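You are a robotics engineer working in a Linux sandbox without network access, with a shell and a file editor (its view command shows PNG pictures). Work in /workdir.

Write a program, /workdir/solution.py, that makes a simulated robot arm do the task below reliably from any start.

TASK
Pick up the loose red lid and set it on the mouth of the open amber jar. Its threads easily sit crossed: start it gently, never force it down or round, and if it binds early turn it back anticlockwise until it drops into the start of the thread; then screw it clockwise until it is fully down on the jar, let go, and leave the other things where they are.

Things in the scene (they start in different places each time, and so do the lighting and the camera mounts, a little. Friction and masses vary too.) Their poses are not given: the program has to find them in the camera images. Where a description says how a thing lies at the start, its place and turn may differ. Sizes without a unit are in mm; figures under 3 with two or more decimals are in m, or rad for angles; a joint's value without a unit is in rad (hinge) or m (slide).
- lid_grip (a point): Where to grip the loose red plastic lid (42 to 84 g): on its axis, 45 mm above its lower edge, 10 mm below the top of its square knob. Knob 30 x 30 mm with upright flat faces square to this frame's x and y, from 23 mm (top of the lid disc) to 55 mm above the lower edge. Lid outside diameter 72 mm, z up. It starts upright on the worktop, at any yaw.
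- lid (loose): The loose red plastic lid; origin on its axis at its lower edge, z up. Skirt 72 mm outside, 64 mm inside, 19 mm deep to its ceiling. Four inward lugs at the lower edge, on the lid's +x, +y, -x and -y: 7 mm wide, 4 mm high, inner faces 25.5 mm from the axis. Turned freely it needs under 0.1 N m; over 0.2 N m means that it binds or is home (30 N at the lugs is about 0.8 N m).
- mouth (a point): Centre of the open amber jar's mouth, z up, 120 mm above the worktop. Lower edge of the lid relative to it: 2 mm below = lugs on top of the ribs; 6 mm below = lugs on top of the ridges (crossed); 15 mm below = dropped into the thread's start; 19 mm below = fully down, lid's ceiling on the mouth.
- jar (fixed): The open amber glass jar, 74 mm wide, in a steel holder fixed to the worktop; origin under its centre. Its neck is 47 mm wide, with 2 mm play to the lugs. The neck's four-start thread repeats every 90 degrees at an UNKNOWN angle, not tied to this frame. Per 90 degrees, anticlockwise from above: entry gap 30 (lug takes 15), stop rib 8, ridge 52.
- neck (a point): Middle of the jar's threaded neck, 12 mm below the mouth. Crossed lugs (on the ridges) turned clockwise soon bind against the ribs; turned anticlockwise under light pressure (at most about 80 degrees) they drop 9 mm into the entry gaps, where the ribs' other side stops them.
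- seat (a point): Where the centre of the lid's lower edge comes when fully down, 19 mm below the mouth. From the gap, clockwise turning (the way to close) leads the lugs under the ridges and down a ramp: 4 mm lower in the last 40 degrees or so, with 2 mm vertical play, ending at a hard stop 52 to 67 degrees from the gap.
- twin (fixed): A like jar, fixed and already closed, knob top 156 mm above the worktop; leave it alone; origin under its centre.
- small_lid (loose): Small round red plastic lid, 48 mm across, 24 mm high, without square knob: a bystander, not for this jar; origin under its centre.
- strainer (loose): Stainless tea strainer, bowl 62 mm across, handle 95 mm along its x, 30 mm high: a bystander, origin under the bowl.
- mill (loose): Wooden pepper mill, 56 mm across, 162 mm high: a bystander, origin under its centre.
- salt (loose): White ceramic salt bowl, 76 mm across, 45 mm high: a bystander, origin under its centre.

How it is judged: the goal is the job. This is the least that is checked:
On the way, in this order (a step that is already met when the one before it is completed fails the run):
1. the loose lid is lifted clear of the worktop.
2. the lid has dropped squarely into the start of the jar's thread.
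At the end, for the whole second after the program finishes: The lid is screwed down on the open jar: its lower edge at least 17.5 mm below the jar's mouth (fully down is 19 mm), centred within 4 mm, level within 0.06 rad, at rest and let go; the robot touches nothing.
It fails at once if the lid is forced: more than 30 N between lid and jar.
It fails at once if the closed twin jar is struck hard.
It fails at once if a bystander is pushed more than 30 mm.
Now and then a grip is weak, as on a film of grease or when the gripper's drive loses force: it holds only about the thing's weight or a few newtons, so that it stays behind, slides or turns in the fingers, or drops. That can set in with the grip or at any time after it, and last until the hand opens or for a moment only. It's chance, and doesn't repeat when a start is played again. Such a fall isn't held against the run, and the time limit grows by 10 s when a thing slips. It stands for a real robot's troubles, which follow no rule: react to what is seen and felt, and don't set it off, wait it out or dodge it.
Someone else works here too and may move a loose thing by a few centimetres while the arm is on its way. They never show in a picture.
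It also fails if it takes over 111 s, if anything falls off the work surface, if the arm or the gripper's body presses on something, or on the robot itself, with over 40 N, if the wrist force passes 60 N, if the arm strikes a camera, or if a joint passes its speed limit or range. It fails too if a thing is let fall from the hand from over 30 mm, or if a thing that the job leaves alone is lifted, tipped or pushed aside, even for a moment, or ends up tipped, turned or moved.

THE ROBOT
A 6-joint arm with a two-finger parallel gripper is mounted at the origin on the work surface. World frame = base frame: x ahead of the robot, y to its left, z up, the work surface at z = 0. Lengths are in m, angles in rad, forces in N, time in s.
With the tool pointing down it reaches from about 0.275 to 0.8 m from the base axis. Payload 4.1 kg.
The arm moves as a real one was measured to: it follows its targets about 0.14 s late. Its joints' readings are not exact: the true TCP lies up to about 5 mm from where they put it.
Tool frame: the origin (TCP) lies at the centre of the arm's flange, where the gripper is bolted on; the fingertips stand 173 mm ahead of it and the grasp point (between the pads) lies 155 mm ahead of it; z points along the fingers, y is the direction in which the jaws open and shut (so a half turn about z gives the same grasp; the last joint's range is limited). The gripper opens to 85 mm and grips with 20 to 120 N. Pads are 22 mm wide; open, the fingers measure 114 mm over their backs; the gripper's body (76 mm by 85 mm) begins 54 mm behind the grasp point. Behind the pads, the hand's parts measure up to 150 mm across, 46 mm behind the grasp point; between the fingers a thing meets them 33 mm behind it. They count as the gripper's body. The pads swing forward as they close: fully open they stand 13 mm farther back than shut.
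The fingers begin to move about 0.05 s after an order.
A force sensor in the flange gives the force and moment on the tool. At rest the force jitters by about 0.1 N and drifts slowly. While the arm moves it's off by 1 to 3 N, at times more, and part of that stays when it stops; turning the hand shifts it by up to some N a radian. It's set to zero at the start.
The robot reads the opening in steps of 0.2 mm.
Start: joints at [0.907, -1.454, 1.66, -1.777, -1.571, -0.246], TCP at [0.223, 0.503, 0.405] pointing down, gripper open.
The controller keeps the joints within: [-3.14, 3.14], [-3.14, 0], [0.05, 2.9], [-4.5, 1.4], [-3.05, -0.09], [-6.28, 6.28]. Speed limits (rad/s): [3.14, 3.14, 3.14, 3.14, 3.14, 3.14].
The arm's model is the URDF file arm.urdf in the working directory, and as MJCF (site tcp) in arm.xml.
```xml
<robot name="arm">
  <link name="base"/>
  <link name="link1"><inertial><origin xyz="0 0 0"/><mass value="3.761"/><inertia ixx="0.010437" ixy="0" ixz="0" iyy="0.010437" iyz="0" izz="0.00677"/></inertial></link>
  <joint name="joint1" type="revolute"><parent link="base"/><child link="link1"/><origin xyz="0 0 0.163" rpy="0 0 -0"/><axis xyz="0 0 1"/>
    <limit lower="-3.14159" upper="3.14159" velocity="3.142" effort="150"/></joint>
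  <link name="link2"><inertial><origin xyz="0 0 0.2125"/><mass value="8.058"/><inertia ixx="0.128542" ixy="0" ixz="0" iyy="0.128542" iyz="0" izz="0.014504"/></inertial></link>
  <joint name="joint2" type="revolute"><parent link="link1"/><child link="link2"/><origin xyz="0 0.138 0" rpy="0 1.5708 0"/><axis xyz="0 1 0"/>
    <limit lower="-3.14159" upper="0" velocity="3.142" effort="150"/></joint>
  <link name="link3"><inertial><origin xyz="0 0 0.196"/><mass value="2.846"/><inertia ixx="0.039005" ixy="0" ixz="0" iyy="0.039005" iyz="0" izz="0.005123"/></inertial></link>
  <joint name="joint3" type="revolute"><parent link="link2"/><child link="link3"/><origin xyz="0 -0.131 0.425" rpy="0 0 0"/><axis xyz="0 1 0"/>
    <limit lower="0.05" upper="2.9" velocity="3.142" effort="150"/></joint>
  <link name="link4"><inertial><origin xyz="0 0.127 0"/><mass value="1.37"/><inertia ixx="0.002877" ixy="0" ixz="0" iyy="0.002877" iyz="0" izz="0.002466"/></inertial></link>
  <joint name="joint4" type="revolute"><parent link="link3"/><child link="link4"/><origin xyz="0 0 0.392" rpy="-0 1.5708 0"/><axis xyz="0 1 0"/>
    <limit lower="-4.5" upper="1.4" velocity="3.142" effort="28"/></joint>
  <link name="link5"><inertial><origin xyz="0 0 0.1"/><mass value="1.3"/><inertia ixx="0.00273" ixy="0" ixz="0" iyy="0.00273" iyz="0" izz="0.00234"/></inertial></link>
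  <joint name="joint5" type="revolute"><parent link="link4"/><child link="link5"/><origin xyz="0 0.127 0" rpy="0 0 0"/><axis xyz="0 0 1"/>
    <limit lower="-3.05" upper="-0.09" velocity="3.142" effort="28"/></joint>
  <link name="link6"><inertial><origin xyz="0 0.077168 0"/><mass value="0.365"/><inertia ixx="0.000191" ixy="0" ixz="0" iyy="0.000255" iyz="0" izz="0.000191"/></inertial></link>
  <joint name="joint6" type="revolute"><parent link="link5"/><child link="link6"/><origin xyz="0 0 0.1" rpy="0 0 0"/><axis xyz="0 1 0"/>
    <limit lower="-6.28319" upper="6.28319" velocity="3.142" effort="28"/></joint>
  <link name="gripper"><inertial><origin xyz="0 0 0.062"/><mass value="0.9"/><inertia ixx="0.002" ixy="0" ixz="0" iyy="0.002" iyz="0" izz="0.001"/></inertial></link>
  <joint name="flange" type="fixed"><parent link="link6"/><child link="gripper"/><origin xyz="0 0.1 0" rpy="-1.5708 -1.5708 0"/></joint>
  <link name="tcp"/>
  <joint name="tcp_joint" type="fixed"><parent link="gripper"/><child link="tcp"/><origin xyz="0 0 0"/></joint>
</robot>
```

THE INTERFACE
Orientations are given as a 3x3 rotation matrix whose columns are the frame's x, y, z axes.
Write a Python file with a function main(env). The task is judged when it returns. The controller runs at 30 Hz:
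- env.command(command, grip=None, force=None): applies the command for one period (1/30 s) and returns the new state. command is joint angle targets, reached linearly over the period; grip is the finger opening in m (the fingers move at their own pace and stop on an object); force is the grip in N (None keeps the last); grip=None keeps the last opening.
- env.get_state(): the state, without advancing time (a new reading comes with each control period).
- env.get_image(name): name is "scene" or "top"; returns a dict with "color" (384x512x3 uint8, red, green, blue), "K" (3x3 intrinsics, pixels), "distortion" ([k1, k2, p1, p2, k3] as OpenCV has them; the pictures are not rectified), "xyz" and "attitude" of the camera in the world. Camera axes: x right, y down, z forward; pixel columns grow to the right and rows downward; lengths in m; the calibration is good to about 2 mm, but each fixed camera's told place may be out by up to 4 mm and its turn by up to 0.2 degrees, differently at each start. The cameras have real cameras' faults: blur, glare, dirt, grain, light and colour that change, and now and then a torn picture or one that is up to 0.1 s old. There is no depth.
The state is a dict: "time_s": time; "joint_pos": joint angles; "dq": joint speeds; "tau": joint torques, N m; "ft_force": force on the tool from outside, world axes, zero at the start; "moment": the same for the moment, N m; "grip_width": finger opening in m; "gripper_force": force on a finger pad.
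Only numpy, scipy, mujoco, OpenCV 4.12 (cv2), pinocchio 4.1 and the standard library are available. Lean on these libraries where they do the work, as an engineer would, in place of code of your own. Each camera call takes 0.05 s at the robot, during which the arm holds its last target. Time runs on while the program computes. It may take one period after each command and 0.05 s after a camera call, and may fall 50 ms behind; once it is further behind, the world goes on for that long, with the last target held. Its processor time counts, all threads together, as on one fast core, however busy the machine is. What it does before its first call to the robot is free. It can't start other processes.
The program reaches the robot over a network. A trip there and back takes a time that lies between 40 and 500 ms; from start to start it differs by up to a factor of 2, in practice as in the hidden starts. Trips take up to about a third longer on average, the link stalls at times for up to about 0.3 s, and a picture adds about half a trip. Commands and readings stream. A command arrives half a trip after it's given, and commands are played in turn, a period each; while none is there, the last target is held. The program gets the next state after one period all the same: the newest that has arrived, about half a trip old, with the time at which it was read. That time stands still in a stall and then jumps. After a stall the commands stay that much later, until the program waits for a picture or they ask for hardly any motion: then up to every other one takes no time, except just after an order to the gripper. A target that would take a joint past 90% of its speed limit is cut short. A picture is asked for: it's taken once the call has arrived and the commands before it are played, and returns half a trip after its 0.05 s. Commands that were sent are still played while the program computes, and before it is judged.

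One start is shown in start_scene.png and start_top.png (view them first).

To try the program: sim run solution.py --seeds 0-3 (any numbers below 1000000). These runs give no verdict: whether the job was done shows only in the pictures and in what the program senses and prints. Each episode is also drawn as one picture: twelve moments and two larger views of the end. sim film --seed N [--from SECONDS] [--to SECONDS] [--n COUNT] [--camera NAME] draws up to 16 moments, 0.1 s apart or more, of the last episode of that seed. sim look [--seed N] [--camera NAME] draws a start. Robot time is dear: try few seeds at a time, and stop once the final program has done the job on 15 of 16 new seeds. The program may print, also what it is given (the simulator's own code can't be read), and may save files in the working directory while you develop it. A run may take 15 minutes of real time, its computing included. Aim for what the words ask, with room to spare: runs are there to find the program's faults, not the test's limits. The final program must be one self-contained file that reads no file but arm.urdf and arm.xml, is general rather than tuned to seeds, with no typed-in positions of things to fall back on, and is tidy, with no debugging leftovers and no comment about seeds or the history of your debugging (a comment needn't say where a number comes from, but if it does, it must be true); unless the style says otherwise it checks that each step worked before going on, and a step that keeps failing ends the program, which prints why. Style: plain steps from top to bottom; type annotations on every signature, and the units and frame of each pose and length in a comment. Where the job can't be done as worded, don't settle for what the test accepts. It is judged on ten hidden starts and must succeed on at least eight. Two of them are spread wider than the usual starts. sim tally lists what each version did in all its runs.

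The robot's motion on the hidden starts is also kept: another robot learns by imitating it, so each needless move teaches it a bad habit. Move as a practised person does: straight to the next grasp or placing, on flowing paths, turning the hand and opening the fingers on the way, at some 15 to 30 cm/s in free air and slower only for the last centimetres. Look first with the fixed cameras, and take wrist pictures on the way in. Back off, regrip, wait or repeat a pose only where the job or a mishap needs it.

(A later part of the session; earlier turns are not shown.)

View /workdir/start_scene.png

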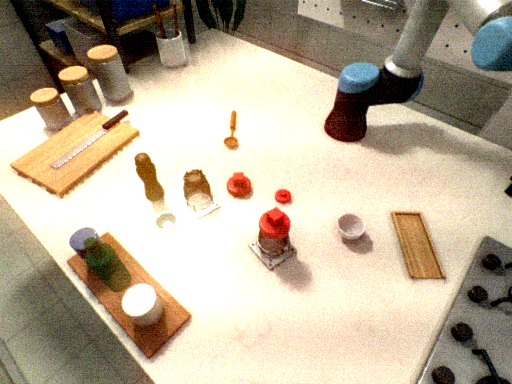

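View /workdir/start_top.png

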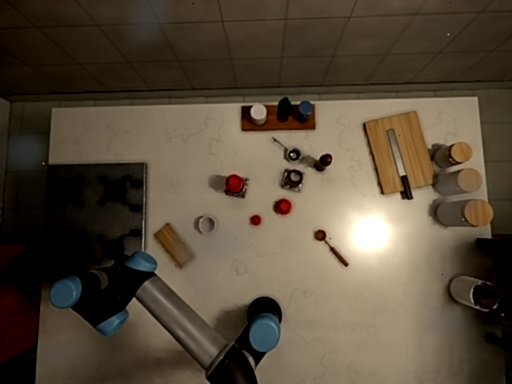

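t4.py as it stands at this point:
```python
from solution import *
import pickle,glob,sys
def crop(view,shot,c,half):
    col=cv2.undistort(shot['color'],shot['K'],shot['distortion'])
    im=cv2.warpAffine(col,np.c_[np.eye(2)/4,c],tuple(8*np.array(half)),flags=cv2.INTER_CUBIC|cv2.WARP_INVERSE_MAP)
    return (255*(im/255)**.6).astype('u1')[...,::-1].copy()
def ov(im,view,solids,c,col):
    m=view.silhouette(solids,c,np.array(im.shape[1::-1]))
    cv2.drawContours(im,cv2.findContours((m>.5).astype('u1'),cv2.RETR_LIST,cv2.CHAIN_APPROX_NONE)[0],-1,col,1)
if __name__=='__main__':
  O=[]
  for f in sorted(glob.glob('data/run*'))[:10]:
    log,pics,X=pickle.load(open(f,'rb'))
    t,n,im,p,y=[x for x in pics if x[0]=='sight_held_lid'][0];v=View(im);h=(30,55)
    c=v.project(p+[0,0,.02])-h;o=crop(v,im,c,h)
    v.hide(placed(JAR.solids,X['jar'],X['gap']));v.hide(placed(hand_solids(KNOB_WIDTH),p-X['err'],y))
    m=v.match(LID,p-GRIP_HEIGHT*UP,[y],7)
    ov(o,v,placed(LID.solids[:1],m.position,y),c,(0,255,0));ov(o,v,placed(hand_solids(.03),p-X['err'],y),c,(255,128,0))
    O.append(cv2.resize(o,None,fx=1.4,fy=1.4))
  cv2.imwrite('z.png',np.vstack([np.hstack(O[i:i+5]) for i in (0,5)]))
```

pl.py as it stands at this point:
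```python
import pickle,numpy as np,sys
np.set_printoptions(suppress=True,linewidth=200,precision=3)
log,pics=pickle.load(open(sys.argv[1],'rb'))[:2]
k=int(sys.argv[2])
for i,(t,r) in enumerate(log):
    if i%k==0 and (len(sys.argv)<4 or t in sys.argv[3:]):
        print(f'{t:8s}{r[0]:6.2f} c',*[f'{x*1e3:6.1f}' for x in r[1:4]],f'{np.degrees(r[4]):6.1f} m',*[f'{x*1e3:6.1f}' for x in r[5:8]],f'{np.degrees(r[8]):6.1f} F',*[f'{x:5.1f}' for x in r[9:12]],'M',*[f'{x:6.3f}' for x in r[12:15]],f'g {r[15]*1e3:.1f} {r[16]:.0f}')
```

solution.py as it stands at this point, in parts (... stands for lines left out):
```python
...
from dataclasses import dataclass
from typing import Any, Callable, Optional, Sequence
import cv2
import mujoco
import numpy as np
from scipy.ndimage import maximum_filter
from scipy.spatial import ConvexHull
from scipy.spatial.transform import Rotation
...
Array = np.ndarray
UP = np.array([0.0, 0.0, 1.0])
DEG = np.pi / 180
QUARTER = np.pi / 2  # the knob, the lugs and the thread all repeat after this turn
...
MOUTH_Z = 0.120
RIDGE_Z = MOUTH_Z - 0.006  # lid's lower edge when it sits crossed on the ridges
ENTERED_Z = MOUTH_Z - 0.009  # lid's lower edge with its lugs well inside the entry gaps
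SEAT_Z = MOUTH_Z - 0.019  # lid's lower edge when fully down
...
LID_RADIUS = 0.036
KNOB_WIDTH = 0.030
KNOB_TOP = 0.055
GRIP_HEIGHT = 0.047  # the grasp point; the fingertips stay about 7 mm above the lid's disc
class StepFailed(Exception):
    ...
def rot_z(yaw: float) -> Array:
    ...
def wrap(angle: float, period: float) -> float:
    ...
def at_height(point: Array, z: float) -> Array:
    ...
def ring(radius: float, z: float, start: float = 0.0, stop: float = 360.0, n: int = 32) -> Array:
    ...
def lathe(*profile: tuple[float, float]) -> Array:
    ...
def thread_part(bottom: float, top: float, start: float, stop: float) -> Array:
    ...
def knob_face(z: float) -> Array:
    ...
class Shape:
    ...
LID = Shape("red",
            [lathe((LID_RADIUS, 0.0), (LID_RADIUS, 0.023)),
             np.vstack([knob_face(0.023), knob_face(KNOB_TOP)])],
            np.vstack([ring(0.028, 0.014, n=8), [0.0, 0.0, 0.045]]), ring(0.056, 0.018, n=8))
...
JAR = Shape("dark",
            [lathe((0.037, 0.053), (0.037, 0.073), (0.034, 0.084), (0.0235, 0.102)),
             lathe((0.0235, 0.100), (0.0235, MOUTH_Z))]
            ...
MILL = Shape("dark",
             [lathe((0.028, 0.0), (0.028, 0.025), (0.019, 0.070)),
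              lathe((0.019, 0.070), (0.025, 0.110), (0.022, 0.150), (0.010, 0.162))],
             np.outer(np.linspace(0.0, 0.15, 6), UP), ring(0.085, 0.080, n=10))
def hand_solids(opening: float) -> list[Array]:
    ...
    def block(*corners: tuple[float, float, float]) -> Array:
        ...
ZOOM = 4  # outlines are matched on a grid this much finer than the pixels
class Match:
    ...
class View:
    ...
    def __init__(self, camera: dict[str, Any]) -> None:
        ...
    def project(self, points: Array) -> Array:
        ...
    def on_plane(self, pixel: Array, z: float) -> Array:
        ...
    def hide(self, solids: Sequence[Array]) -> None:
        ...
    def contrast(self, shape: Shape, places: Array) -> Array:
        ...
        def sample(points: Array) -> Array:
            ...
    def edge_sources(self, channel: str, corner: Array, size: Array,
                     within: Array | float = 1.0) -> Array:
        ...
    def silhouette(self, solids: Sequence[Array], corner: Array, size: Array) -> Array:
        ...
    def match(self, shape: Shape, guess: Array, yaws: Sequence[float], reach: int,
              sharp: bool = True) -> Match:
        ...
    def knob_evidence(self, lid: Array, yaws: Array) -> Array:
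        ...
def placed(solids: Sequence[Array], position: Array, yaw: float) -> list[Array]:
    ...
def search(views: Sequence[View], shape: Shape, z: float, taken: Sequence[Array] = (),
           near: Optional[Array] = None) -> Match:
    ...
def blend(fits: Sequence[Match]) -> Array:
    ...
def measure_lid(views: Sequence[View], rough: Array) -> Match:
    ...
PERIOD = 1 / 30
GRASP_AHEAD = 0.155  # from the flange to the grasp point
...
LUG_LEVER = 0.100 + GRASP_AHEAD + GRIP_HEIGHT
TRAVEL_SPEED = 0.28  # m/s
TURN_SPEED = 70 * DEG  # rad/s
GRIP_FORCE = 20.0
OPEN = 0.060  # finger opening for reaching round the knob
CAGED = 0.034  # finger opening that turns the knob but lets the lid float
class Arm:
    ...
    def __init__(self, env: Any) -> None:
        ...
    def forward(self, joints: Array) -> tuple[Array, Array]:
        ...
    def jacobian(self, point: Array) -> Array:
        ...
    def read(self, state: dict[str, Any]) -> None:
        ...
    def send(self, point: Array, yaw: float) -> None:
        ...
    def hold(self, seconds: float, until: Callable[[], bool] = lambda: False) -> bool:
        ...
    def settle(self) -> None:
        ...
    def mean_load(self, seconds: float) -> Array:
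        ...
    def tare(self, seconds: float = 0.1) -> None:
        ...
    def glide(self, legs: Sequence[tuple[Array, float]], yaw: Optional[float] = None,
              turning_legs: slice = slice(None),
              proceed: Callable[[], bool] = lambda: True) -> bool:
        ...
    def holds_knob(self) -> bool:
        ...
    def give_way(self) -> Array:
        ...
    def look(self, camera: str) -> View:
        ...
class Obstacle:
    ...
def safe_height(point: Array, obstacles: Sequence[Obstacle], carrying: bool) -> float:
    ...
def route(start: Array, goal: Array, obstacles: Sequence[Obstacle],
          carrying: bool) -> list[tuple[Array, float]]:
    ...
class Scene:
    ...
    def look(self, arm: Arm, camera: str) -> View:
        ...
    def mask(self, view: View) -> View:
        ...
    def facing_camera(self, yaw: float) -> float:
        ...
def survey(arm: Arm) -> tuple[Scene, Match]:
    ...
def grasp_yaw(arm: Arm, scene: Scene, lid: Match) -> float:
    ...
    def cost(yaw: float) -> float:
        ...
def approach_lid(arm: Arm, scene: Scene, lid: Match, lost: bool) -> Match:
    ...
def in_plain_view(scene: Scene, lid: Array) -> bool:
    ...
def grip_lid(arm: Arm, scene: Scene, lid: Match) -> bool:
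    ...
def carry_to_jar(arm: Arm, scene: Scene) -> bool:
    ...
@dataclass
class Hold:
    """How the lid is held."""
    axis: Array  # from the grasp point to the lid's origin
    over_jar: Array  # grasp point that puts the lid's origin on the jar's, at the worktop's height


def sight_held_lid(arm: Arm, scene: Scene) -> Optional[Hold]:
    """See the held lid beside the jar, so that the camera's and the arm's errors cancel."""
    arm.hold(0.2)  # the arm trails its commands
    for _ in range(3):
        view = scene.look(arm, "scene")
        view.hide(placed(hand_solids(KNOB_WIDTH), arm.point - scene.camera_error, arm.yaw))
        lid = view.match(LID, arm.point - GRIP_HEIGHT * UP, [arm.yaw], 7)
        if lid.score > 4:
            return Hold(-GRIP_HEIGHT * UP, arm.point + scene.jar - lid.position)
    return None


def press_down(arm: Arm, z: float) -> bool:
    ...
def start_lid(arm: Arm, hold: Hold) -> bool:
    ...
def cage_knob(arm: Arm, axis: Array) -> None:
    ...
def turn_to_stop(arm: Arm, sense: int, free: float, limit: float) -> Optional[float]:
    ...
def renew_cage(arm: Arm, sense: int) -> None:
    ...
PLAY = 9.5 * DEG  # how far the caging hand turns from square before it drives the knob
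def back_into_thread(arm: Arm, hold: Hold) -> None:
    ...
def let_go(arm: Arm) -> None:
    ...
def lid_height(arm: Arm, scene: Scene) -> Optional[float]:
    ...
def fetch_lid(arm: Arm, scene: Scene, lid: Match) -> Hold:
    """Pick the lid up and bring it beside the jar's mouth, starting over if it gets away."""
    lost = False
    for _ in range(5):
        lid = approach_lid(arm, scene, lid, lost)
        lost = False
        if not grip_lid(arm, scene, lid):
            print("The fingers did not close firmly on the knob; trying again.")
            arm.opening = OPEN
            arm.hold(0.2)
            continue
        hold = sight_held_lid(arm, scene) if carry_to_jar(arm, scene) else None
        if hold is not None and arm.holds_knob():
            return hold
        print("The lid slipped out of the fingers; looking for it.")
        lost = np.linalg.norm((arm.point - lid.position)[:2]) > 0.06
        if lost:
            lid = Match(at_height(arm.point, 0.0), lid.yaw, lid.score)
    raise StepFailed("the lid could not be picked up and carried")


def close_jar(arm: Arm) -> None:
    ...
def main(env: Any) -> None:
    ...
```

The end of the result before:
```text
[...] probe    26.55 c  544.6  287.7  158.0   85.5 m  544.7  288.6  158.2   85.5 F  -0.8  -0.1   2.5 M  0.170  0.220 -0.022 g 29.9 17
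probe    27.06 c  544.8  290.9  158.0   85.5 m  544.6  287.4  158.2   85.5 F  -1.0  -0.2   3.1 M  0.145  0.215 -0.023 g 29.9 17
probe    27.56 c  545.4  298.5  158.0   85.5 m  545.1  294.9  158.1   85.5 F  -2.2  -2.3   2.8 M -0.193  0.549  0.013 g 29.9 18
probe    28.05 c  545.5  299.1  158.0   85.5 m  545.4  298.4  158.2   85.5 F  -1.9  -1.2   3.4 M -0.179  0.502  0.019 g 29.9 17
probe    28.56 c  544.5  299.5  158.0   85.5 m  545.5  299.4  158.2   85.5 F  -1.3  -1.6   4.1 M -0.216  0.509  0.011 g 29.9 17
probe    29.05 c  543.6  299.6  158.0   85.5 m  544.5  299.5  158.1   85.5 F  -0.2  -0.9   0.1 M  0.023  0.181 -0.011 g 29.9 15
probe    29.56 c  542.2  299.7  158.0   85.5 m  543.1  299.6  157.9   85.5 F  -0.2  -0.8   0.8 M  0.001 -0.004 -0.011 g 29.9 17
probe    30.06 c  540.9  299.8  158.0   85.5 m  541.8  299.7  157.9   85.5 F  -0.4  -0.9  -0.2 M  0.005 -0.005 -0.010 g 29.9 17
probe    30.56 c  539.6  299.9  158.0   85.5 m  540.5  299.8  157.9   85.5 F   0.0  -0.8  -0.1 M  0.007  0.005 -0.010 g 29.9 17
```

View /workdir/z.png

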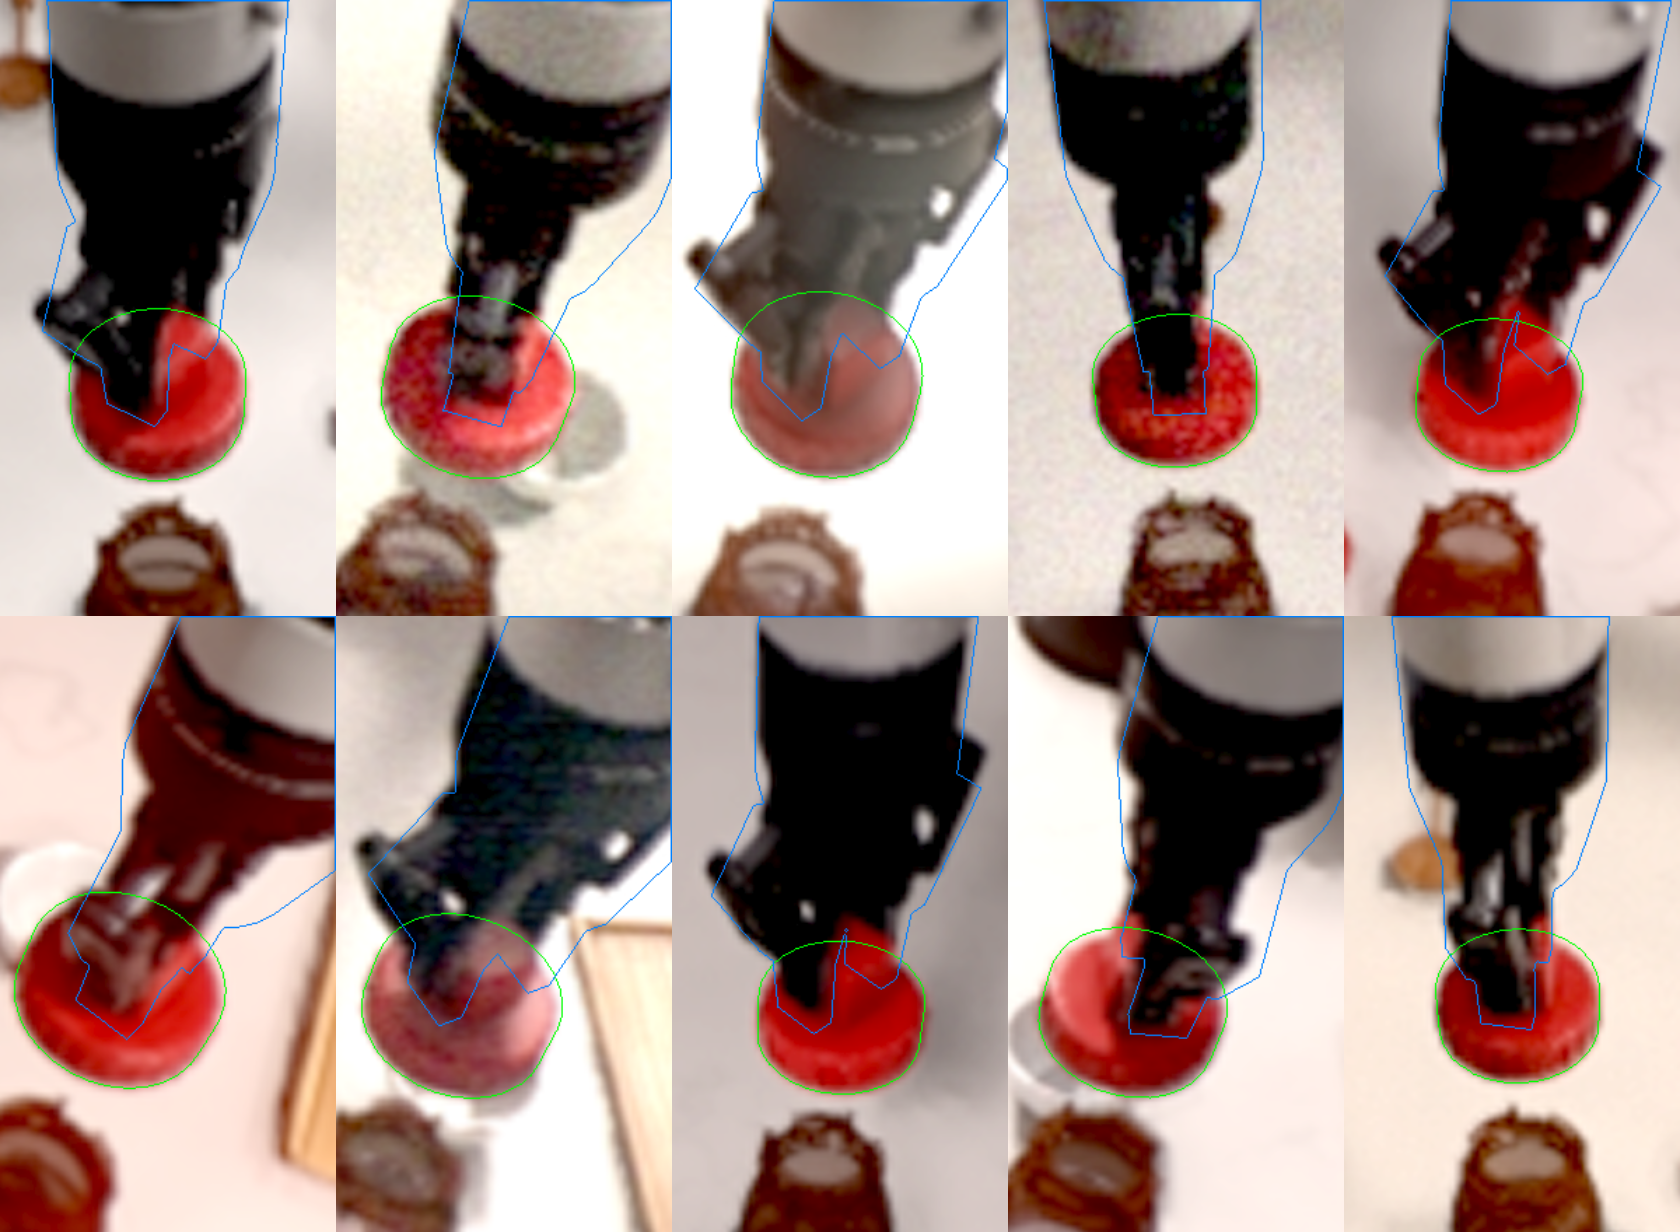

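```bash
cd /workdir; cat > t5.py <<'E'
from t4 import *
def block(*c): return np.array([(s*x,y,z) for x,y,z in c for s in(-1,1)])*1e-3
P=dict(fx=11,tip=-15,ty=23,fz=22,fy=28,lx=13,ly=34,ey=60,ez=66,ez2=75,kx=15,ky=35,kz=92,sx=17,sy=14,sz=35,r0=30,z0=88,r1=38,z1=102,r2=38,lz=22)
def hand(P):
    g=type('o',(),P)
    finger=block((g.fx,15,g.tip),(g.fx,g.ty,g.tip),(g.fx,15,g.fz),(g.fx,g.fy,g.fz))
    link=block((g.sx,g.sy,g.sz),(g.lx,g.ly,g.lz),(g.lx,g.ey,g.ez),(g.lx,g.ey,g.ez2),(g.sx,0,90),(g.kx,g.ky,g.kz))
    return [lathe((g.r0*1e-3,g.z0*1e-3),(g.r1*1e-3,g.z1*1e-3),(g.r2*1e-3,.15))]+[p*[1,s,1] for p in(finger,link) for s in(-1,1)]
D=[]
for f in sorted(glob.glob('data/run*')):
    log,pics,X=pickle.load(open(f,'rb'))
    for t,n,im,p,y in [x for x in pics if x[0]=='sight_held_lid'][:1]:
        v=View(im);v.hide(placed(JAR.solids,X['jar'],X['gap']));v.hide(placed(hand_solids(KNOB_WIDTH),p-X['err'],y))
        m=v.match(LID,p-GRIP_HEIGHT*UP,[y],7)
        v=View(im);v.channels['black']=-v.channels['shade'];v.hide([lathe((.05,.15),(.05,.25))+p]);D.append([v,im,p,y,m])
def fit(P,d,g,r): return d[0].match(Shape('black',hand(P),0,0),g,[d[3]],r,sharp=False)
def area(P,d): return 1
for it in range(4):
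    G=[fit(P,d,d[2],5).position for d in D]
    C=[]
    for d,g in zip(D,G):
        px=d[0].project(np.vstack(hand(P))+g);c=px.min(0)-12;sz=((px.max(0)+12-c)*4).astype(int);C.append((c,sz,d[0].edge_sources('black',c,sz)))
    def sc(P): return sum((d[0].silhouette(placed(hand(P),g,d[3]),c,sz)*S).sum() for d,g,(c,sz,S) in zip(D,G,C))
    for k in P:
        r=[P[k]+x for x in(-6,-3,-1,0,1,3,6)];P[k]=r[np.argmax([sc({**P,k:x}) for x in r])]
    print(P,sc(P))
O=[]
for d in D:
    v,im,p,y,m=d;h=fit(P,d,p,5);hh=(30,55);c=v.project(p+[0,0,.02])-hh;o=crop(v,im,c,hh);ov(o,v,placed(hand(P),h.position,y),c,(0,255,0));O.append(cv2.resize(o,None,fx=1.4,fy=1.4))
    o0=h.position-GRIP_HEIGHT*UP;A=np.c_[v.project(o0+1e-3*rot_z(y)[:,0])-v.project(o0),v.project(o0-1e-3*UP)-v.project(o0)]
    print(((h.position-p)*1e3).round(1),round(h.score,1),'e,s',np.linalg.solve(A,v.project(m.position)-v.project(o0)).round(1))
cv2.imwrite('z.png',np.vstack([np.hstack(O[i:i+5]) for i in (0,5)]))
E
time python3 t5.py
```

View /workdir/z.png

```text
{'fx': 10, 'tip': -21, 'ty': 24, 'fz': 28, 'fy': 25, 'lx': 14, 'ly': 37, 'ey': 61, 'ez': 69, 'ez2': 76, 'kx': 9, 'ky': 38, 'kz': 93, 'sx': 18, 'sy': 14, 'sz': 38, 'r0': 24, 'z0': 87, 'r1': 38, 'z1': 102, 'r2': 35, 'lz': 22} 27869.934
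{'fx': 11, 'tip': -22, 'ty': 24, 'fz': 29, 'fy': 24, 'lx': 14, 'ly': 38, 'ey': 61, 'ez': 68, 'ez2': 75, 'kx': 9, 'ky': 38, 'kz': 93, 'sx': 18, 'sy': 14, 'sz': 38, 'r0': 18, 'z0': 84, 'r1': 37, 'z1': 102, 'r2': 41, 'lz': 22} 29366.613
{'fx': 11, 'tip': -22, 'ty': 24, 'fz': 28, 'fy': 23, 'lx': 14, 'ly': 41, 'ey': 61, 'ez': 68, 'ez2': 75, 'kx': 8, 'ky': 39, 'kz': 93, 'sx': 18, 'sy': 13, 'sz': 39, 'r0': 12, 'z0': 81, 'r1': 37, 'z1': 102, 'r2': 40, 'lz': 25} 30262.586
{'fx': 12, 'tip': -23, 'ty': 23, 'fz': 34, 'fy': 22, 'lx': 13, 'ly': 44, 'ey': 64, 'ez': 71, 'ez2': 75, 'kx': 7, 'ky': 40, 'kz': 94, 'sx': 18, 'sy': 12, 'sz': 42, 'r0': 6, 'z0': 75, 'r1': 37, 'z1': 102, 'r2': 41, 'lz': 26} 31975.246
[ 1.7 -3.1  0. ] 4.2 e,s [-0.6 -0.6]
[-9.6 -8.5 -0. ] 4.9 e,s [ 3.9 10.8]
[-8.3 -6.9  0. ] 3.7 e,s [3.1 2.5]
[ -8.4 -13.7  -0. ] 5.9 e,s [ 0.9 10. ]
[-3.4 -3.8 -0. ] 4.9 e,s [0.8 1.1]
[-10.7  -5.1  -0. ] 3.8 e,s [-1.7  7.8]
[-5.1 -6.6  0. ] 4.7 e,s [4.  3.8]
[-6.6 -4.1  0. ] 4.8 e,s [3.7 2.4]
[-3.6 -5.9  0. ] 4.3 e,s [-1.   6.5]
[-9.7 -7.7  0. ] 5.2 e,s [-0.1  7.1]

real	0m10.603s
user	0m10.563s
sys	0m0.542s
```

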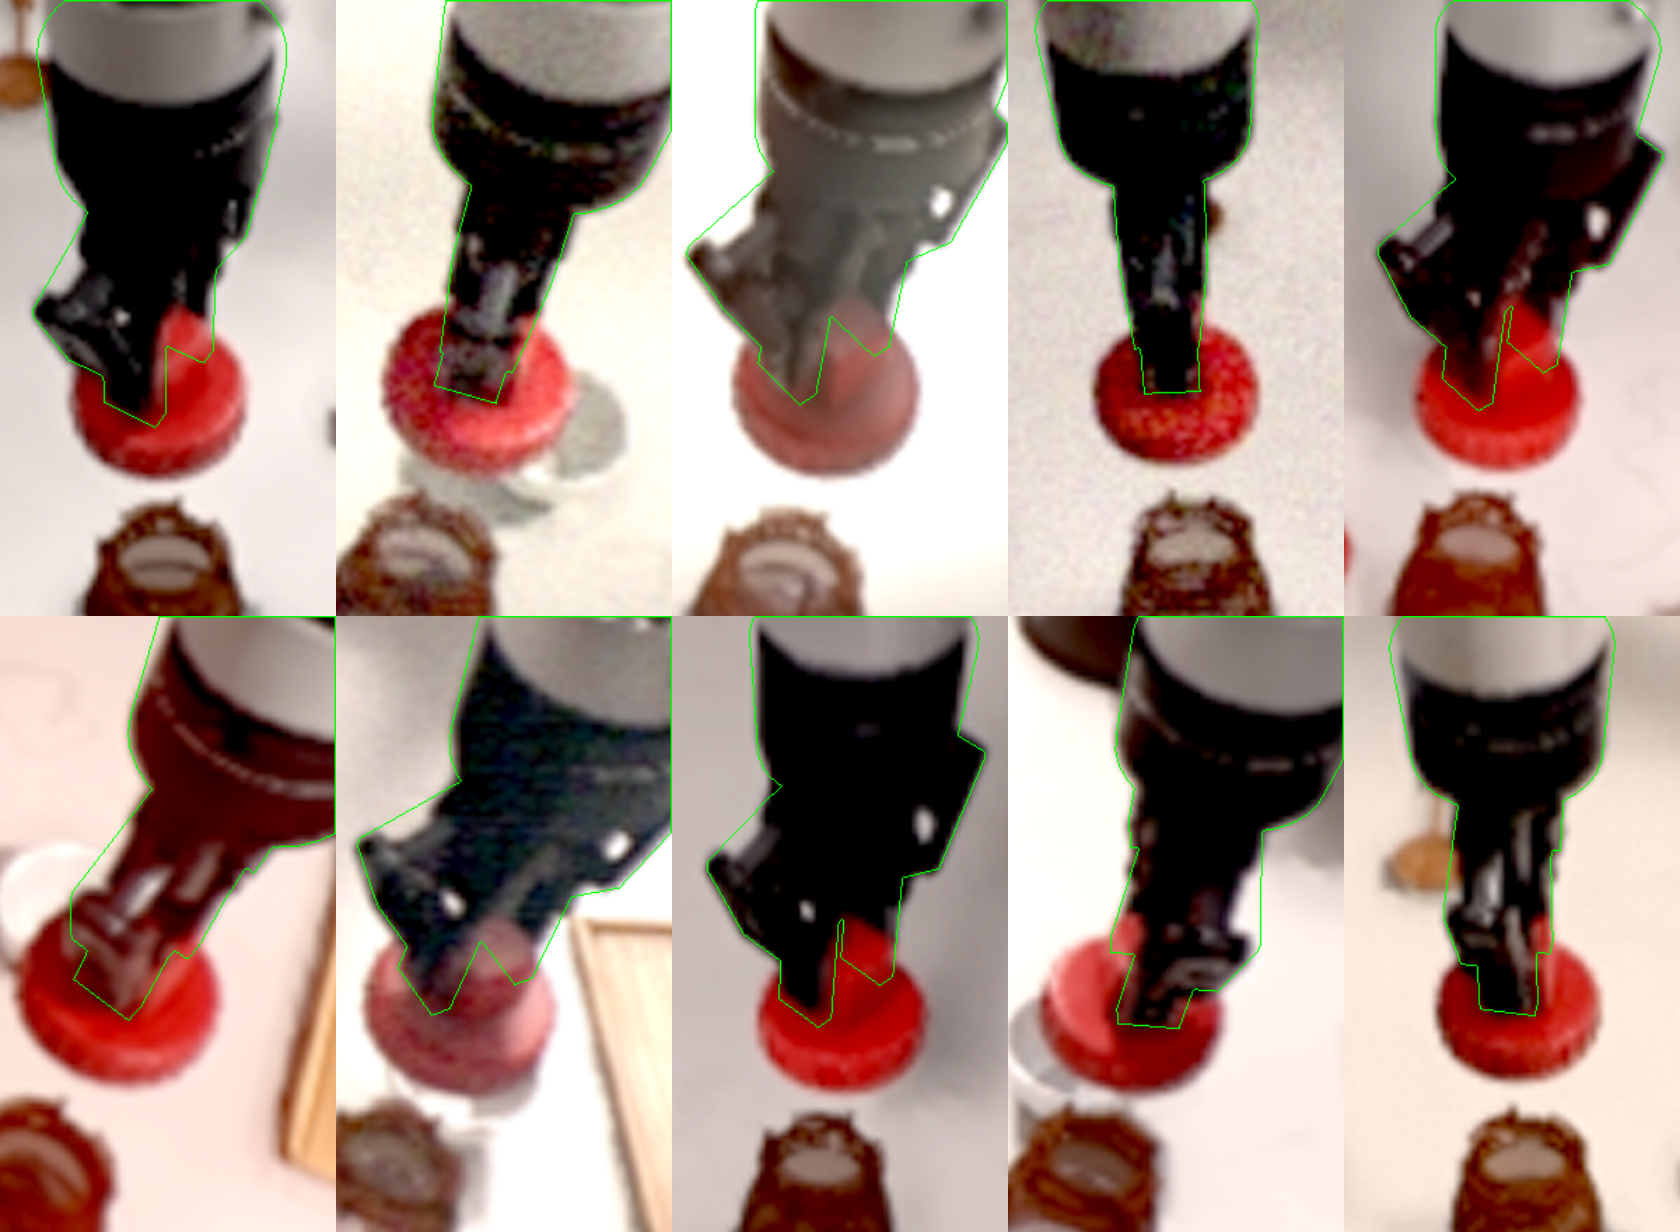

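```bash
cd /workdir; cat > t5.py <<'E'
from t4 import *
def bar(hw,r,*pts): return np.array([(s*hw,y+r*np.cos(a),z+r*np.sin(a)) for y,z in pts for s in(-1,1) for a in np.arange(8)*np.pi/4])*1e-3
P=dict(fx=11,tip=-14,sx=18,cx=13,dx=8,fox=13,r0=30,z0=94,r1=37.5,z1=104,px=18,pz=76,r=5)
def hand(P):
    g=type('o',(),P)
    parts=[bar(g.fx,3.5,(18.5,g.tip),(18.5,20)),bar(g.fox,g.r,(22.7,26.6),(40.7,33.1)),bar(g.cx,g.r,(40.7,33.1),(59.6,76.5)),bar(g.dx,g.r,(59.6,76.5),(30.6,89.3)),bar(g.sx,g.r,(22.7,26.6),(13.2,83.3)),bar(g.px,g.r,(0,g.pz),(13.2,g.pz),(36,92),(0,100))]
    return [lathe((g.r0*1e-3,g.z0*1e-3),(g.r1*1e-3,g.z1*1e-3),(g.r1*1e-3,.15))]+[p*[1,s,1] for p in parts for s in(-1,1)]
D=[]
for f in sorted(glob.glob('data/run*')):
    log,pics,X=pickle.load(open(f,'rb'))
    for t,n,im,p,y in [x for x in pics if x[0]=='sight_held_lid'][:1]:
        v=View(im);v.hide(placed(JAR.solids,X['jar'],X['gap']));v.hide(placed(hand(P),p-X['err'],y))
        m=v.match(LID,p-GRIP_HEIGHT*UP,[y],7)
        v=View(im);v.channels['black']=-v.channels['shade'];v.hide([lathe((.05,.15),(.05,.25))+p]);D.append([v,im,p,y,m])
def fit(P,d,g,r): return d[0].match(Shape('black',hand(P),0,0),g,[d[3]],r,sharp=False)
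def es(d,h):
    v,im,p,y,m=d
    o0=h.position-GRIP_HEIGHT*UP;A=np.c_[v.project(o0+1e-3*rot_z(y)[:,0])-v.project(o0),v.project(o0-1e-3*UP)-v.project(o0)]
    return np.linalg.solve(A,v.project(m.position)-v.project(o0))
for it in range(3):
    G=[fit(P,d,d[2],5) for d in D];print(np.array([es(d,g) for d,g in zip(D,G)]).T.round(1));G=[g.position for g in G]
    C=[]
    for d,g in zip(D,G):
        px=d[0].project(np.vstack(hand(P))+g);c=px.min(0)-12;sz=((px.max(0)+12-c)*4).astype(int);C.append((c,sz,d[0].edge_sources('black',c,sz)))
    def sc(P): return sum((d[0].silhouette(placed(hand(P),g,d[3]),c,sz)*S).sum() for d,g,(c,sz,S) in zip(D,G,C))
    for k in P:
        r=[P[k]+x for x in(0,-6,-3,-1,1,3,6)];P[k]=r[np.argmax([sc({**P,k:x}) for x in r])]
    print(P,sc(P))
O=[]
for d in D:
    v,im,p,y,m=d;h=fit(P,d,p,5);hh=(30,55);c=v.project(p+[0,0,.02])-hh;o=crop(v,im,c,hh);ov(o,v,placed(hand(P),h.position,y),c,(0,255,0));O.append(cv2.resize(o,None,fx=1.4,fy=1.4))
    print(((h.position-p)*1e3).round(1),round(h.score,1),'e,s',es(d,h).round(1))
cv2.imwrite('z.png',np.vstack([np.hstack(O[i:i+5]) for i in (0,5)]))
E
time python3 t5.py
```

View /workdir/z.png

```text
[[-0.5  4.7  3.3  0.4  0.4 -1.8  3.2  4.2 -0.5 -0.6]
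 [-4.3  8.7 -1.4 10.  -2.2  7.2 -0.8 -2.3  8.3  0.9]]
{'fx': 12, 'tip': -20, 'sx': 15, 'cx': 13, 'dx': 5, 'fox': 7, 'r0': 29, 'z0': 94, 'r1': 37.5, 'z1': 104, 'px': 12, 'pz': 70, 'r': 5} 32331.791
[[-0.5  4.1  3.3  1.1  0.4 -1.2  3.4  4.2 -0.5 -0.1]
 [-4.3  8.  -1.4  7.3 -2.2  5.5 -0.2 -2.3  5.5  3.5]]
{'fx': 12, 'tip': -21, 'sx': 16, 'cx': 13, 'dx': 4, 'fox': 1, 'r0': 28, 'z0': 94, 'r1': 36.5, 'z1': 104, 'px': 9, 'pz': 64, 'r': 5} 34010.33
[[ 0.1  4.3  3.3  1.1  1.2 -1.2  4.2  4.9 -0.7 -0.1]
 [-3.8  6.1 -1.4  6.4 -2.9  3.6 -0.4 -2.8  1.9  3.5]]
{'fx': 13, 'tip': -20, 'sx': 16, 'cx': 13, 'dx': 3, 'fox': -5, 'r0': 27, 'z0': 94, 'r1': 36.5, 'z1': 105, 'px': 9, 'pz': 58, 'r': 5} 34786.71
[ 4.  -2.6  0. ] 5.0 e,s [ 0.7 -4.2]
[-6.1 -7.8  0. ] 4.8 e,s [4.2 5.2]
[-5.9 -6.   0. ] 4.4 e,s [ 3.3 -1.4]
[-4.9 -9.9  0. ] 5.8 e,s [0.7 4.5]
[-0.3 -2.3  0. ] 5.4 e,s [ 1.2 -2.9]
[-7.7 -5.1  0. ] 4.4 e,s [-1.2  3.6]
[-2.4 -7.1  0. ] 5.3 e,s [ 4.3 -0.4]
[-3.5 -2.5  0. ] 5.6 e,s [ 5. -2.]
[ 0.1 -4.6  0. ] 5.0 e,s [-0.7  1.9]
[-6.3 -5.4  0. ] 5.6 e,s [-0.1  2.6]

real	0m12.842s
user	0m12.802s
sys	0m0.536s
```

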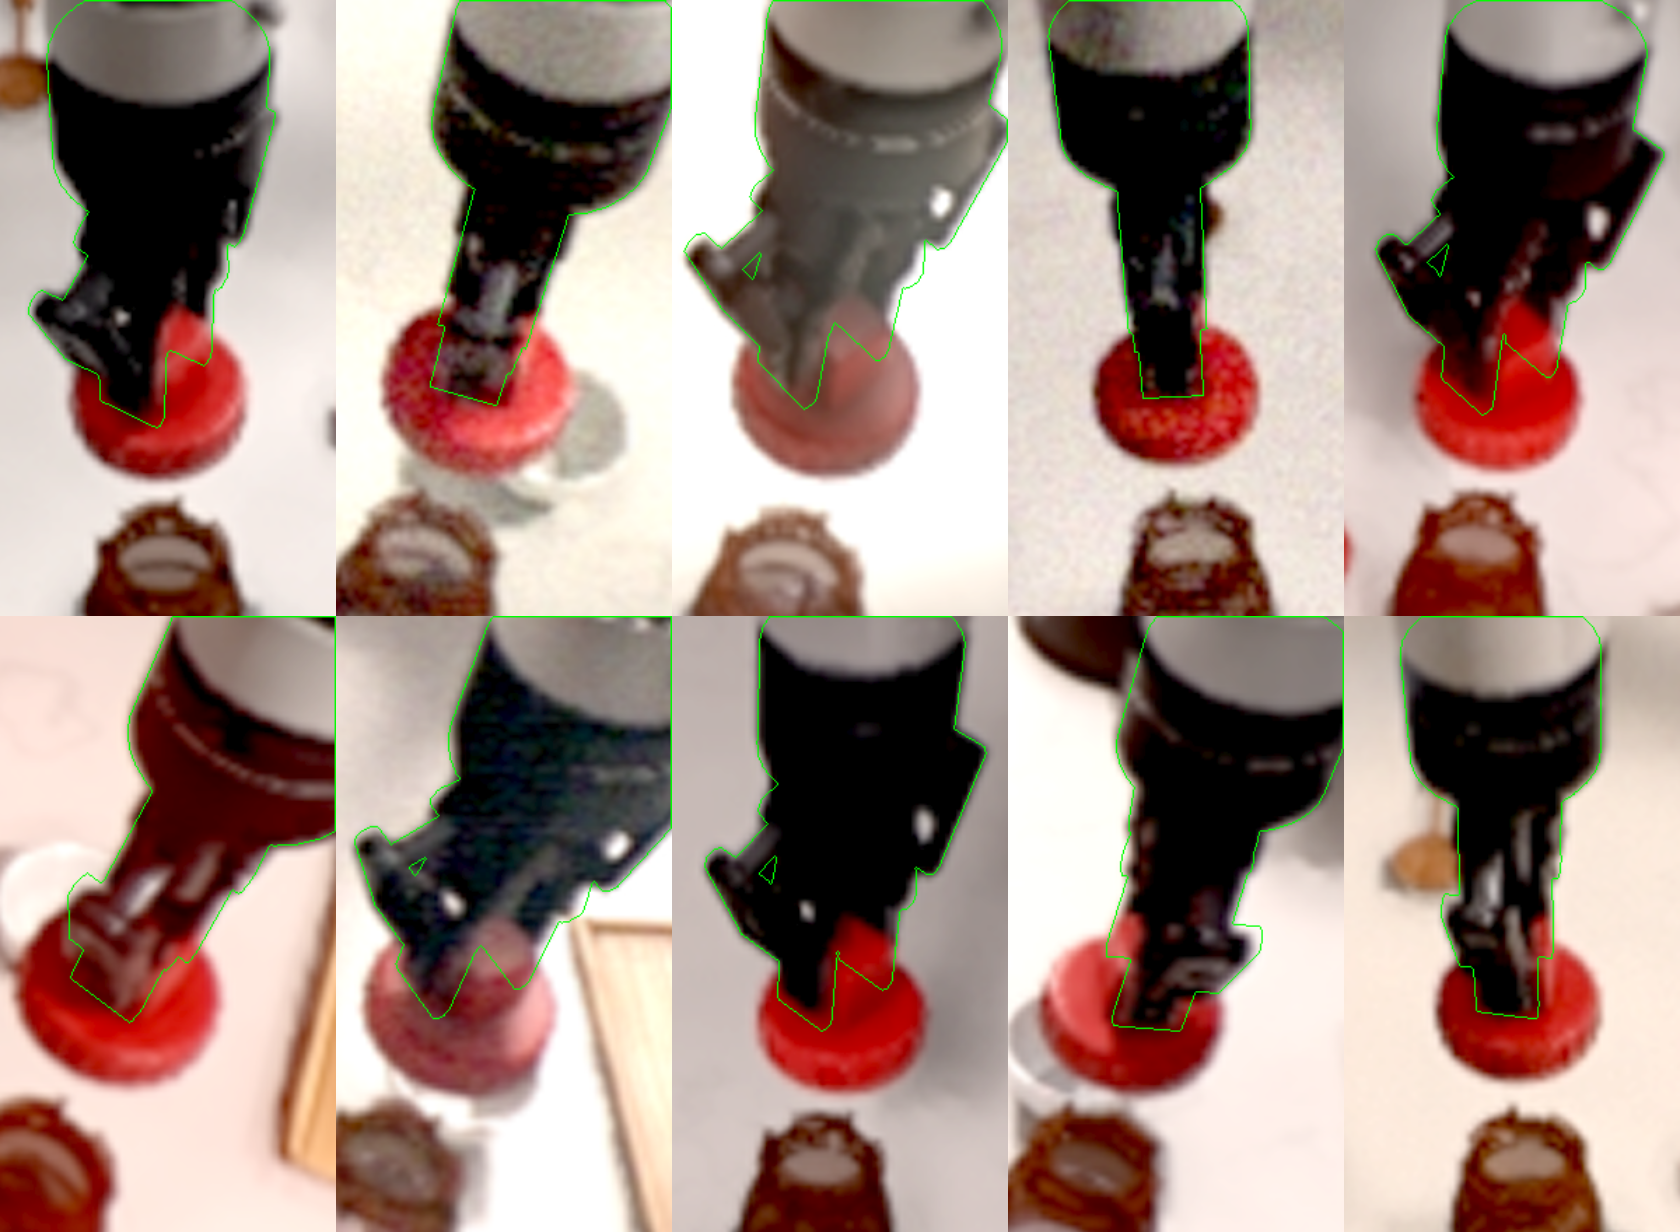

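```bash
cd /workdir; cat > t6.py <<'E'
import pickle,numpy as np
for f,t,l in(('run_16543_540_292',3.7,(498.9,-235.4)),('run_16486_475_077',2.8,(431.7,-150.1)),('run_16563_478_227',3.9,(521.4,-155.6)),('run_16614_535_001',3.3,(399.5,-156.6)),('exp3',2.8,(431.7,-150.1))):
    log=pickle.load(open(f'data/{f}.pkl','rb'))[0];L=np.array([x[1] for x in log])
    for dt in(-.05,.05):
        p=np.array([np.interp(t+dt,L[:,0],L[:,5+i]) for i in range(3)])*1e3-[*l,45];print(f,p.round(),np.linalg.norm(p).round())
E
python3 t6.py; python3 pl.py data/run_16563_478_227.pkl 5 approach_lid grip_lid carry_to_jar sight_held_lid | cut -c1-100
```

```text
run_16543_540_292 [-51. 137. 111.] 184.0
run_16543_540_292 [-41. 111. 107.] 160.0
run_16486_475_077 [-84. 265. 137.] 310.0
run_16486_475_077 [-76. 239. 132.] 283.0
run_16563_478_227 [-26.  59. 157.] 170.0
run_16563_478_227 [-18.  41. 150.] 156.0
run_16614_535_001 [-34. 128. 112.] 174.0
run_16614_535_001 [-26. 102. 108.] 151.0
exp3 [-72. 230. 173.] 296.0
exp3 [-60. 192. 170.] 264.0
approach_lid  0.74 c  223.2  502.6  249.7   66.1 m  223.2  502.7  249.7   66.1 F   0.1   0.1  -0.1 M
approach_lid  0.92 c  226.5  495.3  249.1   66.4 m  223.1  502.7  249.7   66.1 F  -0.1   0.1  -0.1 M
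approach_lid  1.08 c  240.6  464.2  246.7   68.0 m  223.4  502.1  249.7   66.1 F   0.0   0.7   0.1 M
approach_lid  1.25 c  259.6  422.1  243.4   70.2 m  227.7  492.7  248.9   66.6 F  -0.1   2.7  -1.5 M
approach_lid  1.41 c  278.9  379.7  240.0   72.4 m  240.8  464.5  246.8   68.1 F  -1.4   0.9  -0.5 M
approach_lid  1.57 c  298.1  337.3  236.7   74.5 m  259.3  424.1  243.7   70.1 F   1.8   2.2  -0.2 M
approach_lid  1.75 c  317.3  294.9  233.3   76.7 m  279.5  379.8  240.2   72.4 F   1.6   0.9  -0.9 M
approach_lid  1.92 c  336.5  252.5  230.0   78.9 m  298.7  337.4  236.8   74.5 F   3.0   0.8  -0.8 M
approach_lid  2.08 c  355.7  210.1  226.6   81.0 m  316.9  297.2  233.6   76.6 F   1.4  -0.4  -0.6 M
approach_lid  2.20 c  374.9  167.7  223.3   83.2 m  331.3  265.4  231.1   78.2 F   2.0  -0.3   0.4 M
approach_lid  2.20 c  394.1  125.4  219.9   85.4 m  331.3  265.4  231.1   78.2 F   2.0  -0.3   0.4 M
approach_lid  2.58 c  413.3   83.0  216.5   87.5 m  359.1  202.9  226.1   81.3 F   1.3  -0.2  -0.0 M
approach_lid  2.75 c  432.5   40.6  213.2   89.7 m  369.6  180.3  224.3   82.6 F  -0.3   0.9  -0.8 M
approach_lid  2.92 c  451.7   -1.8  209.8   91.9 m  388.0  140.3  221.1   84.6 F   2.4   0.0  -0.9 M
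approach_lid  3.07 c  470.9  -44.2  206.5   94.1 m  405.2  102.4  218.1   86.6 F   0.2  -2.9  -0.3 M
approach_lid  3.25 c  490.1  -86.6  203.1   96.2 m  426.3   55.8  214.5   88.9 F   3.0  -0.5  -1.3 M
approach_lid  3.41 c  507.6 -125.2  194.7   98.4 m  444.5   15.5  211.3   91.0 F   3.6  -1.0   0.7 M
approach_lid  3.58 c  517.5 -147.1  165.3  100.5 m  463.7  -26.9  208.0   93.2 F   2.7  -0.0   0.3 M
approach_lid  3.74 c  520.9 -154.5  139.1  101.8 m  482.9  -69.3  204.7   95.3 F   4.6  -1.5   0.6 M
approach_lid  3.92 c  521.4 -155.6  135.0  102.0 m  502.1 -111.7  198.2   97.6 F   5.8  -0.4  -0.3 M
grip_lid  4.66 c  521.7 -155.1  139.7  101.9 m  521.4 -155.5  135.0  102.0 F   4.6  -0.9   0.1 M -0.
grip_lid  4.83 c  523.8 -151.7  167.0  101.4 m  521.3 -155.5  135.2  102.0 F   4.8  -0.6   0.2 M -0.
grip_lid  4.98 c  528.5 -144.3  181.6  100.6 m  521.7 -154.8  141.8  101.9 F   3.5  -1.1  -1.5 M -0.
grip_lid  5.16 c  530.7 -140.9  147.4   99.8 m  524.6 -151.0  168.2  101.3 F   5.5  -1.5   0.1 M -0.
grip_lid  5.32 c  530.7 -140.9  105.1   99.2 m  528.8 -144.9  176.4  100.6 F   3.7  -1.3   2.1 M  0.
grip_lid  5.49 c  530.7 -140.9   74.5   99.0 m  530.9 -141.6  145.5   99.8 F   4.2  -0.8   0.2 M  0.
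grip_lid  5.66 c  530.7 -140.9   55.2   99.0 m  530.9 -141.1  106.0   99.2 F   3.4  -2.4  -1.1 M -0.
grip_lid  5.82 c  530.7 -140.9   47.8   99.0 m  530.8 -141.0   76.8   99.0 F   5.0  -0.3  -0.2 M -0.
grip_lid  5.99 c  530.7 -140.9   47.0   99.0 m  530.6 -140.9   56.5   99.0 F   4.3  -2.0  -1.0 M -0.
grip_lid  6.15 c  530.7 -140.9   47.0   99.0 m  530.6 -140.9   48.8   99.0 F   4.8  -1.5  -0.3 M -0.
grip_lid  6.32 c  530.7 -140.9   47.0   99.0 m  530.7 -140.9   47.2   99.0 F   4.8  -0.8   0.0 M -0.
carry_to_jar  6.49 c  530.7 -140.9   47.1   99.0 m  530.8 -141.0   47.2   99.0 F   4.4  -1.4   1.5 M
carry_to_jar  6.66 c  530.7 -140.9   55.1   99.0 m  530.8 -141.0   47.2   99.0 F   4.2  -1.4   2.0 M
carry_to_jar  6.82 c  530.7 -140.9   89.3   99.0 m  530.7 -140.9   47.4   99.0 F   4.7  -1.3  -0.8 M
carry_to_jar  6.98 c  530.7 -140.9  135.7   99.0 m  530.4 -140.8   56.6   99.0 F   4.3  -1.3  -2.6 M
carry_to_jar  7.15 c  530.6 -140.7  182.1   99.0 m  530.8 -141.0   88.6   99.0 F   4.2  -0.9  -0.7 M
carry_to_jar  7.33 c  528.1 -130.2  218.0   99.8 m  531.2 -141.1  135.6   99.0 F   6.4  -1.5  -3.3 M
carry_to_jar  7.48 c  519.4  -94.4  227.8  102.3 m  531.1 -140.5  179.1   99.1 F   3.9  -0.2   1.0 M
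carry_to_jar  7.65 c  508.5  -49.2  228.0  105.5 m  528.2 -128.9  214.1   99.9 F   4.5  -1.4  -0.2 M
carry_to_jar  7.82 c  497.5   -3.9  228.0  108.7 m  520.0  -95.1  226.3  102.2 F   5.6  -1.1   1.9 M
carry_to_jar  7.98 c  486.5   41.5  227.6  111.9 m  509.4  -51.2  227.9  105.3 F   6.1  -0.6   0.5 M
carry_to_jar  8.14 c  475.5   86.7  224.9  115.2 m  499.1   -8.2  228.0  108.4 F   4.3  -1.3  -0.7 M
carry_to_jar  8.31 c  464.6  131.9  220.5  118.4 m  488.1   37.1  227.5  111.6 F   7.1  -1.2   0.7 M
carry_to_jar  8.49 c  453.7  176.7  216.1  121.6 m  476.0   86.8  224.7  115.2 F   6.8   0.2  -2.0 M
carry_to_jar  8.66 c  445.7  209.8  212.8  123.9 m  465.1  131.9  220.5  118.4 F   6.5  -0.2  -0.9 M
carry_to_jar  8.82 c  443.8  217.7  212.0  124.5 m  454.9  173.9  216.3  121.4 F   8.3   1.5  -2.6 M
sight_held_lid  8.98 c  443.8  217.8  212.0  124.5 m  446.8  206.0  213.2  123.7 F   8.8   0.7  -0.8
```

```bash
cd /workdir; cat > t7.py <<'E'
import pickle,numpy as np,glob
np.set_printoptions(suppress=True,precision=2)
for f in sorted(glob.glob('data/run*')):
    log,_,X=pickle.load(open(f,'rb'));T=[x[0] for x in log];L=np.array([x[1] for x in log])
    for i in range(len(T)-20):
        if T[i]=='press_down' and T[i+1]=='start_lid' and L[i,11]>4:
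            j=i+15
            while T[j]=='start_lid' and j<len(T)-1:j+=1
            a=L[i+7:i+16,9:15].mean(0);k=i+15+np.argmax(L[i+15:i+70,7]>L[i+15,7]+.0006)+4;b=L[k:k+4,9:15].mean(0);l=a-b
            c=np.array([-l[4]-.302*l[0],l[3]-.302*l[1]])/l[2]*1e3;m=np.array([-l[4],l[3]])/l[2]*1e3
            print(f[-11:],'Fz %.1f'%l[2],'cop',c.round(),'mom',m.round(),'true',((X['true']-L[i,1:4])[:2]*1e3).round(1) if 'true' in X else '', 'z',round(L[i,7]*1e3-167,1),round(L[i+15,7]*1e3-167,1))
E
python3 t7.py
```

```text
601_083.pkl Fz 8.3 cop [-48.  -5.] mom [-54. -33.] true  z -2.2 -2.6
601_083.pkl Fz 11.3 cop [-30. -16.] mom [-61. -17.] true  z -6.0 -6.3
561_210.pkl Fz 8.0 cop [-13.  -1.] mom [-49. -42.] true [-3.2 -1.4] z -2.5 -2.9
612_183.pkl Fz 12.0 cop [-25.  -8.] mom [-87.  -9.] true  z -2.2 -2.6
612_183.pkl Fz 10.2 cop [-13. -24.] mom [-73.   0.] true  z -3.9 -4.3
586_019.pkl Fz 9.2 cop [  7. -38.] mom [-47.  13.] true [-3.  -2.6] z -2.3 -2.7
475_077.pkl Fz 10.0 cop [-22. -10.] mom [-68.   4.] true [-3.8 -2.2] z -2.2 -2.4
462_035.pkl Fz 9.5 cop [  0. -23.] mom [-53.   5.] true [-3.4 -3.5] z -2.1 -2.3
462_035.pkl Fz 8.3 cop [-27. -10.] mom [-61.  13.] true [-3.3 -1.1] z -2.2 -2.5
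478_227.pkl Fz 4.0 cop [-16.  33.] mom [-11. -25.] true [-3.4 -0.1] z -2.7 -3.6
478_227.pkl Fz 5.7 cop [-31. -38.] mom [-100.  -18.] true [-3.2 -2. ] z -2.6 -3.1
535_001.pkl Fz 1.7 cop [ -2. -25.] mom [-103.   -5.] true  z -2.5 -3.5
535_001.pkl Fz 9.7 cop [-23. -11.] mom [-54.  31.] true  z -3.9 -4.3
```

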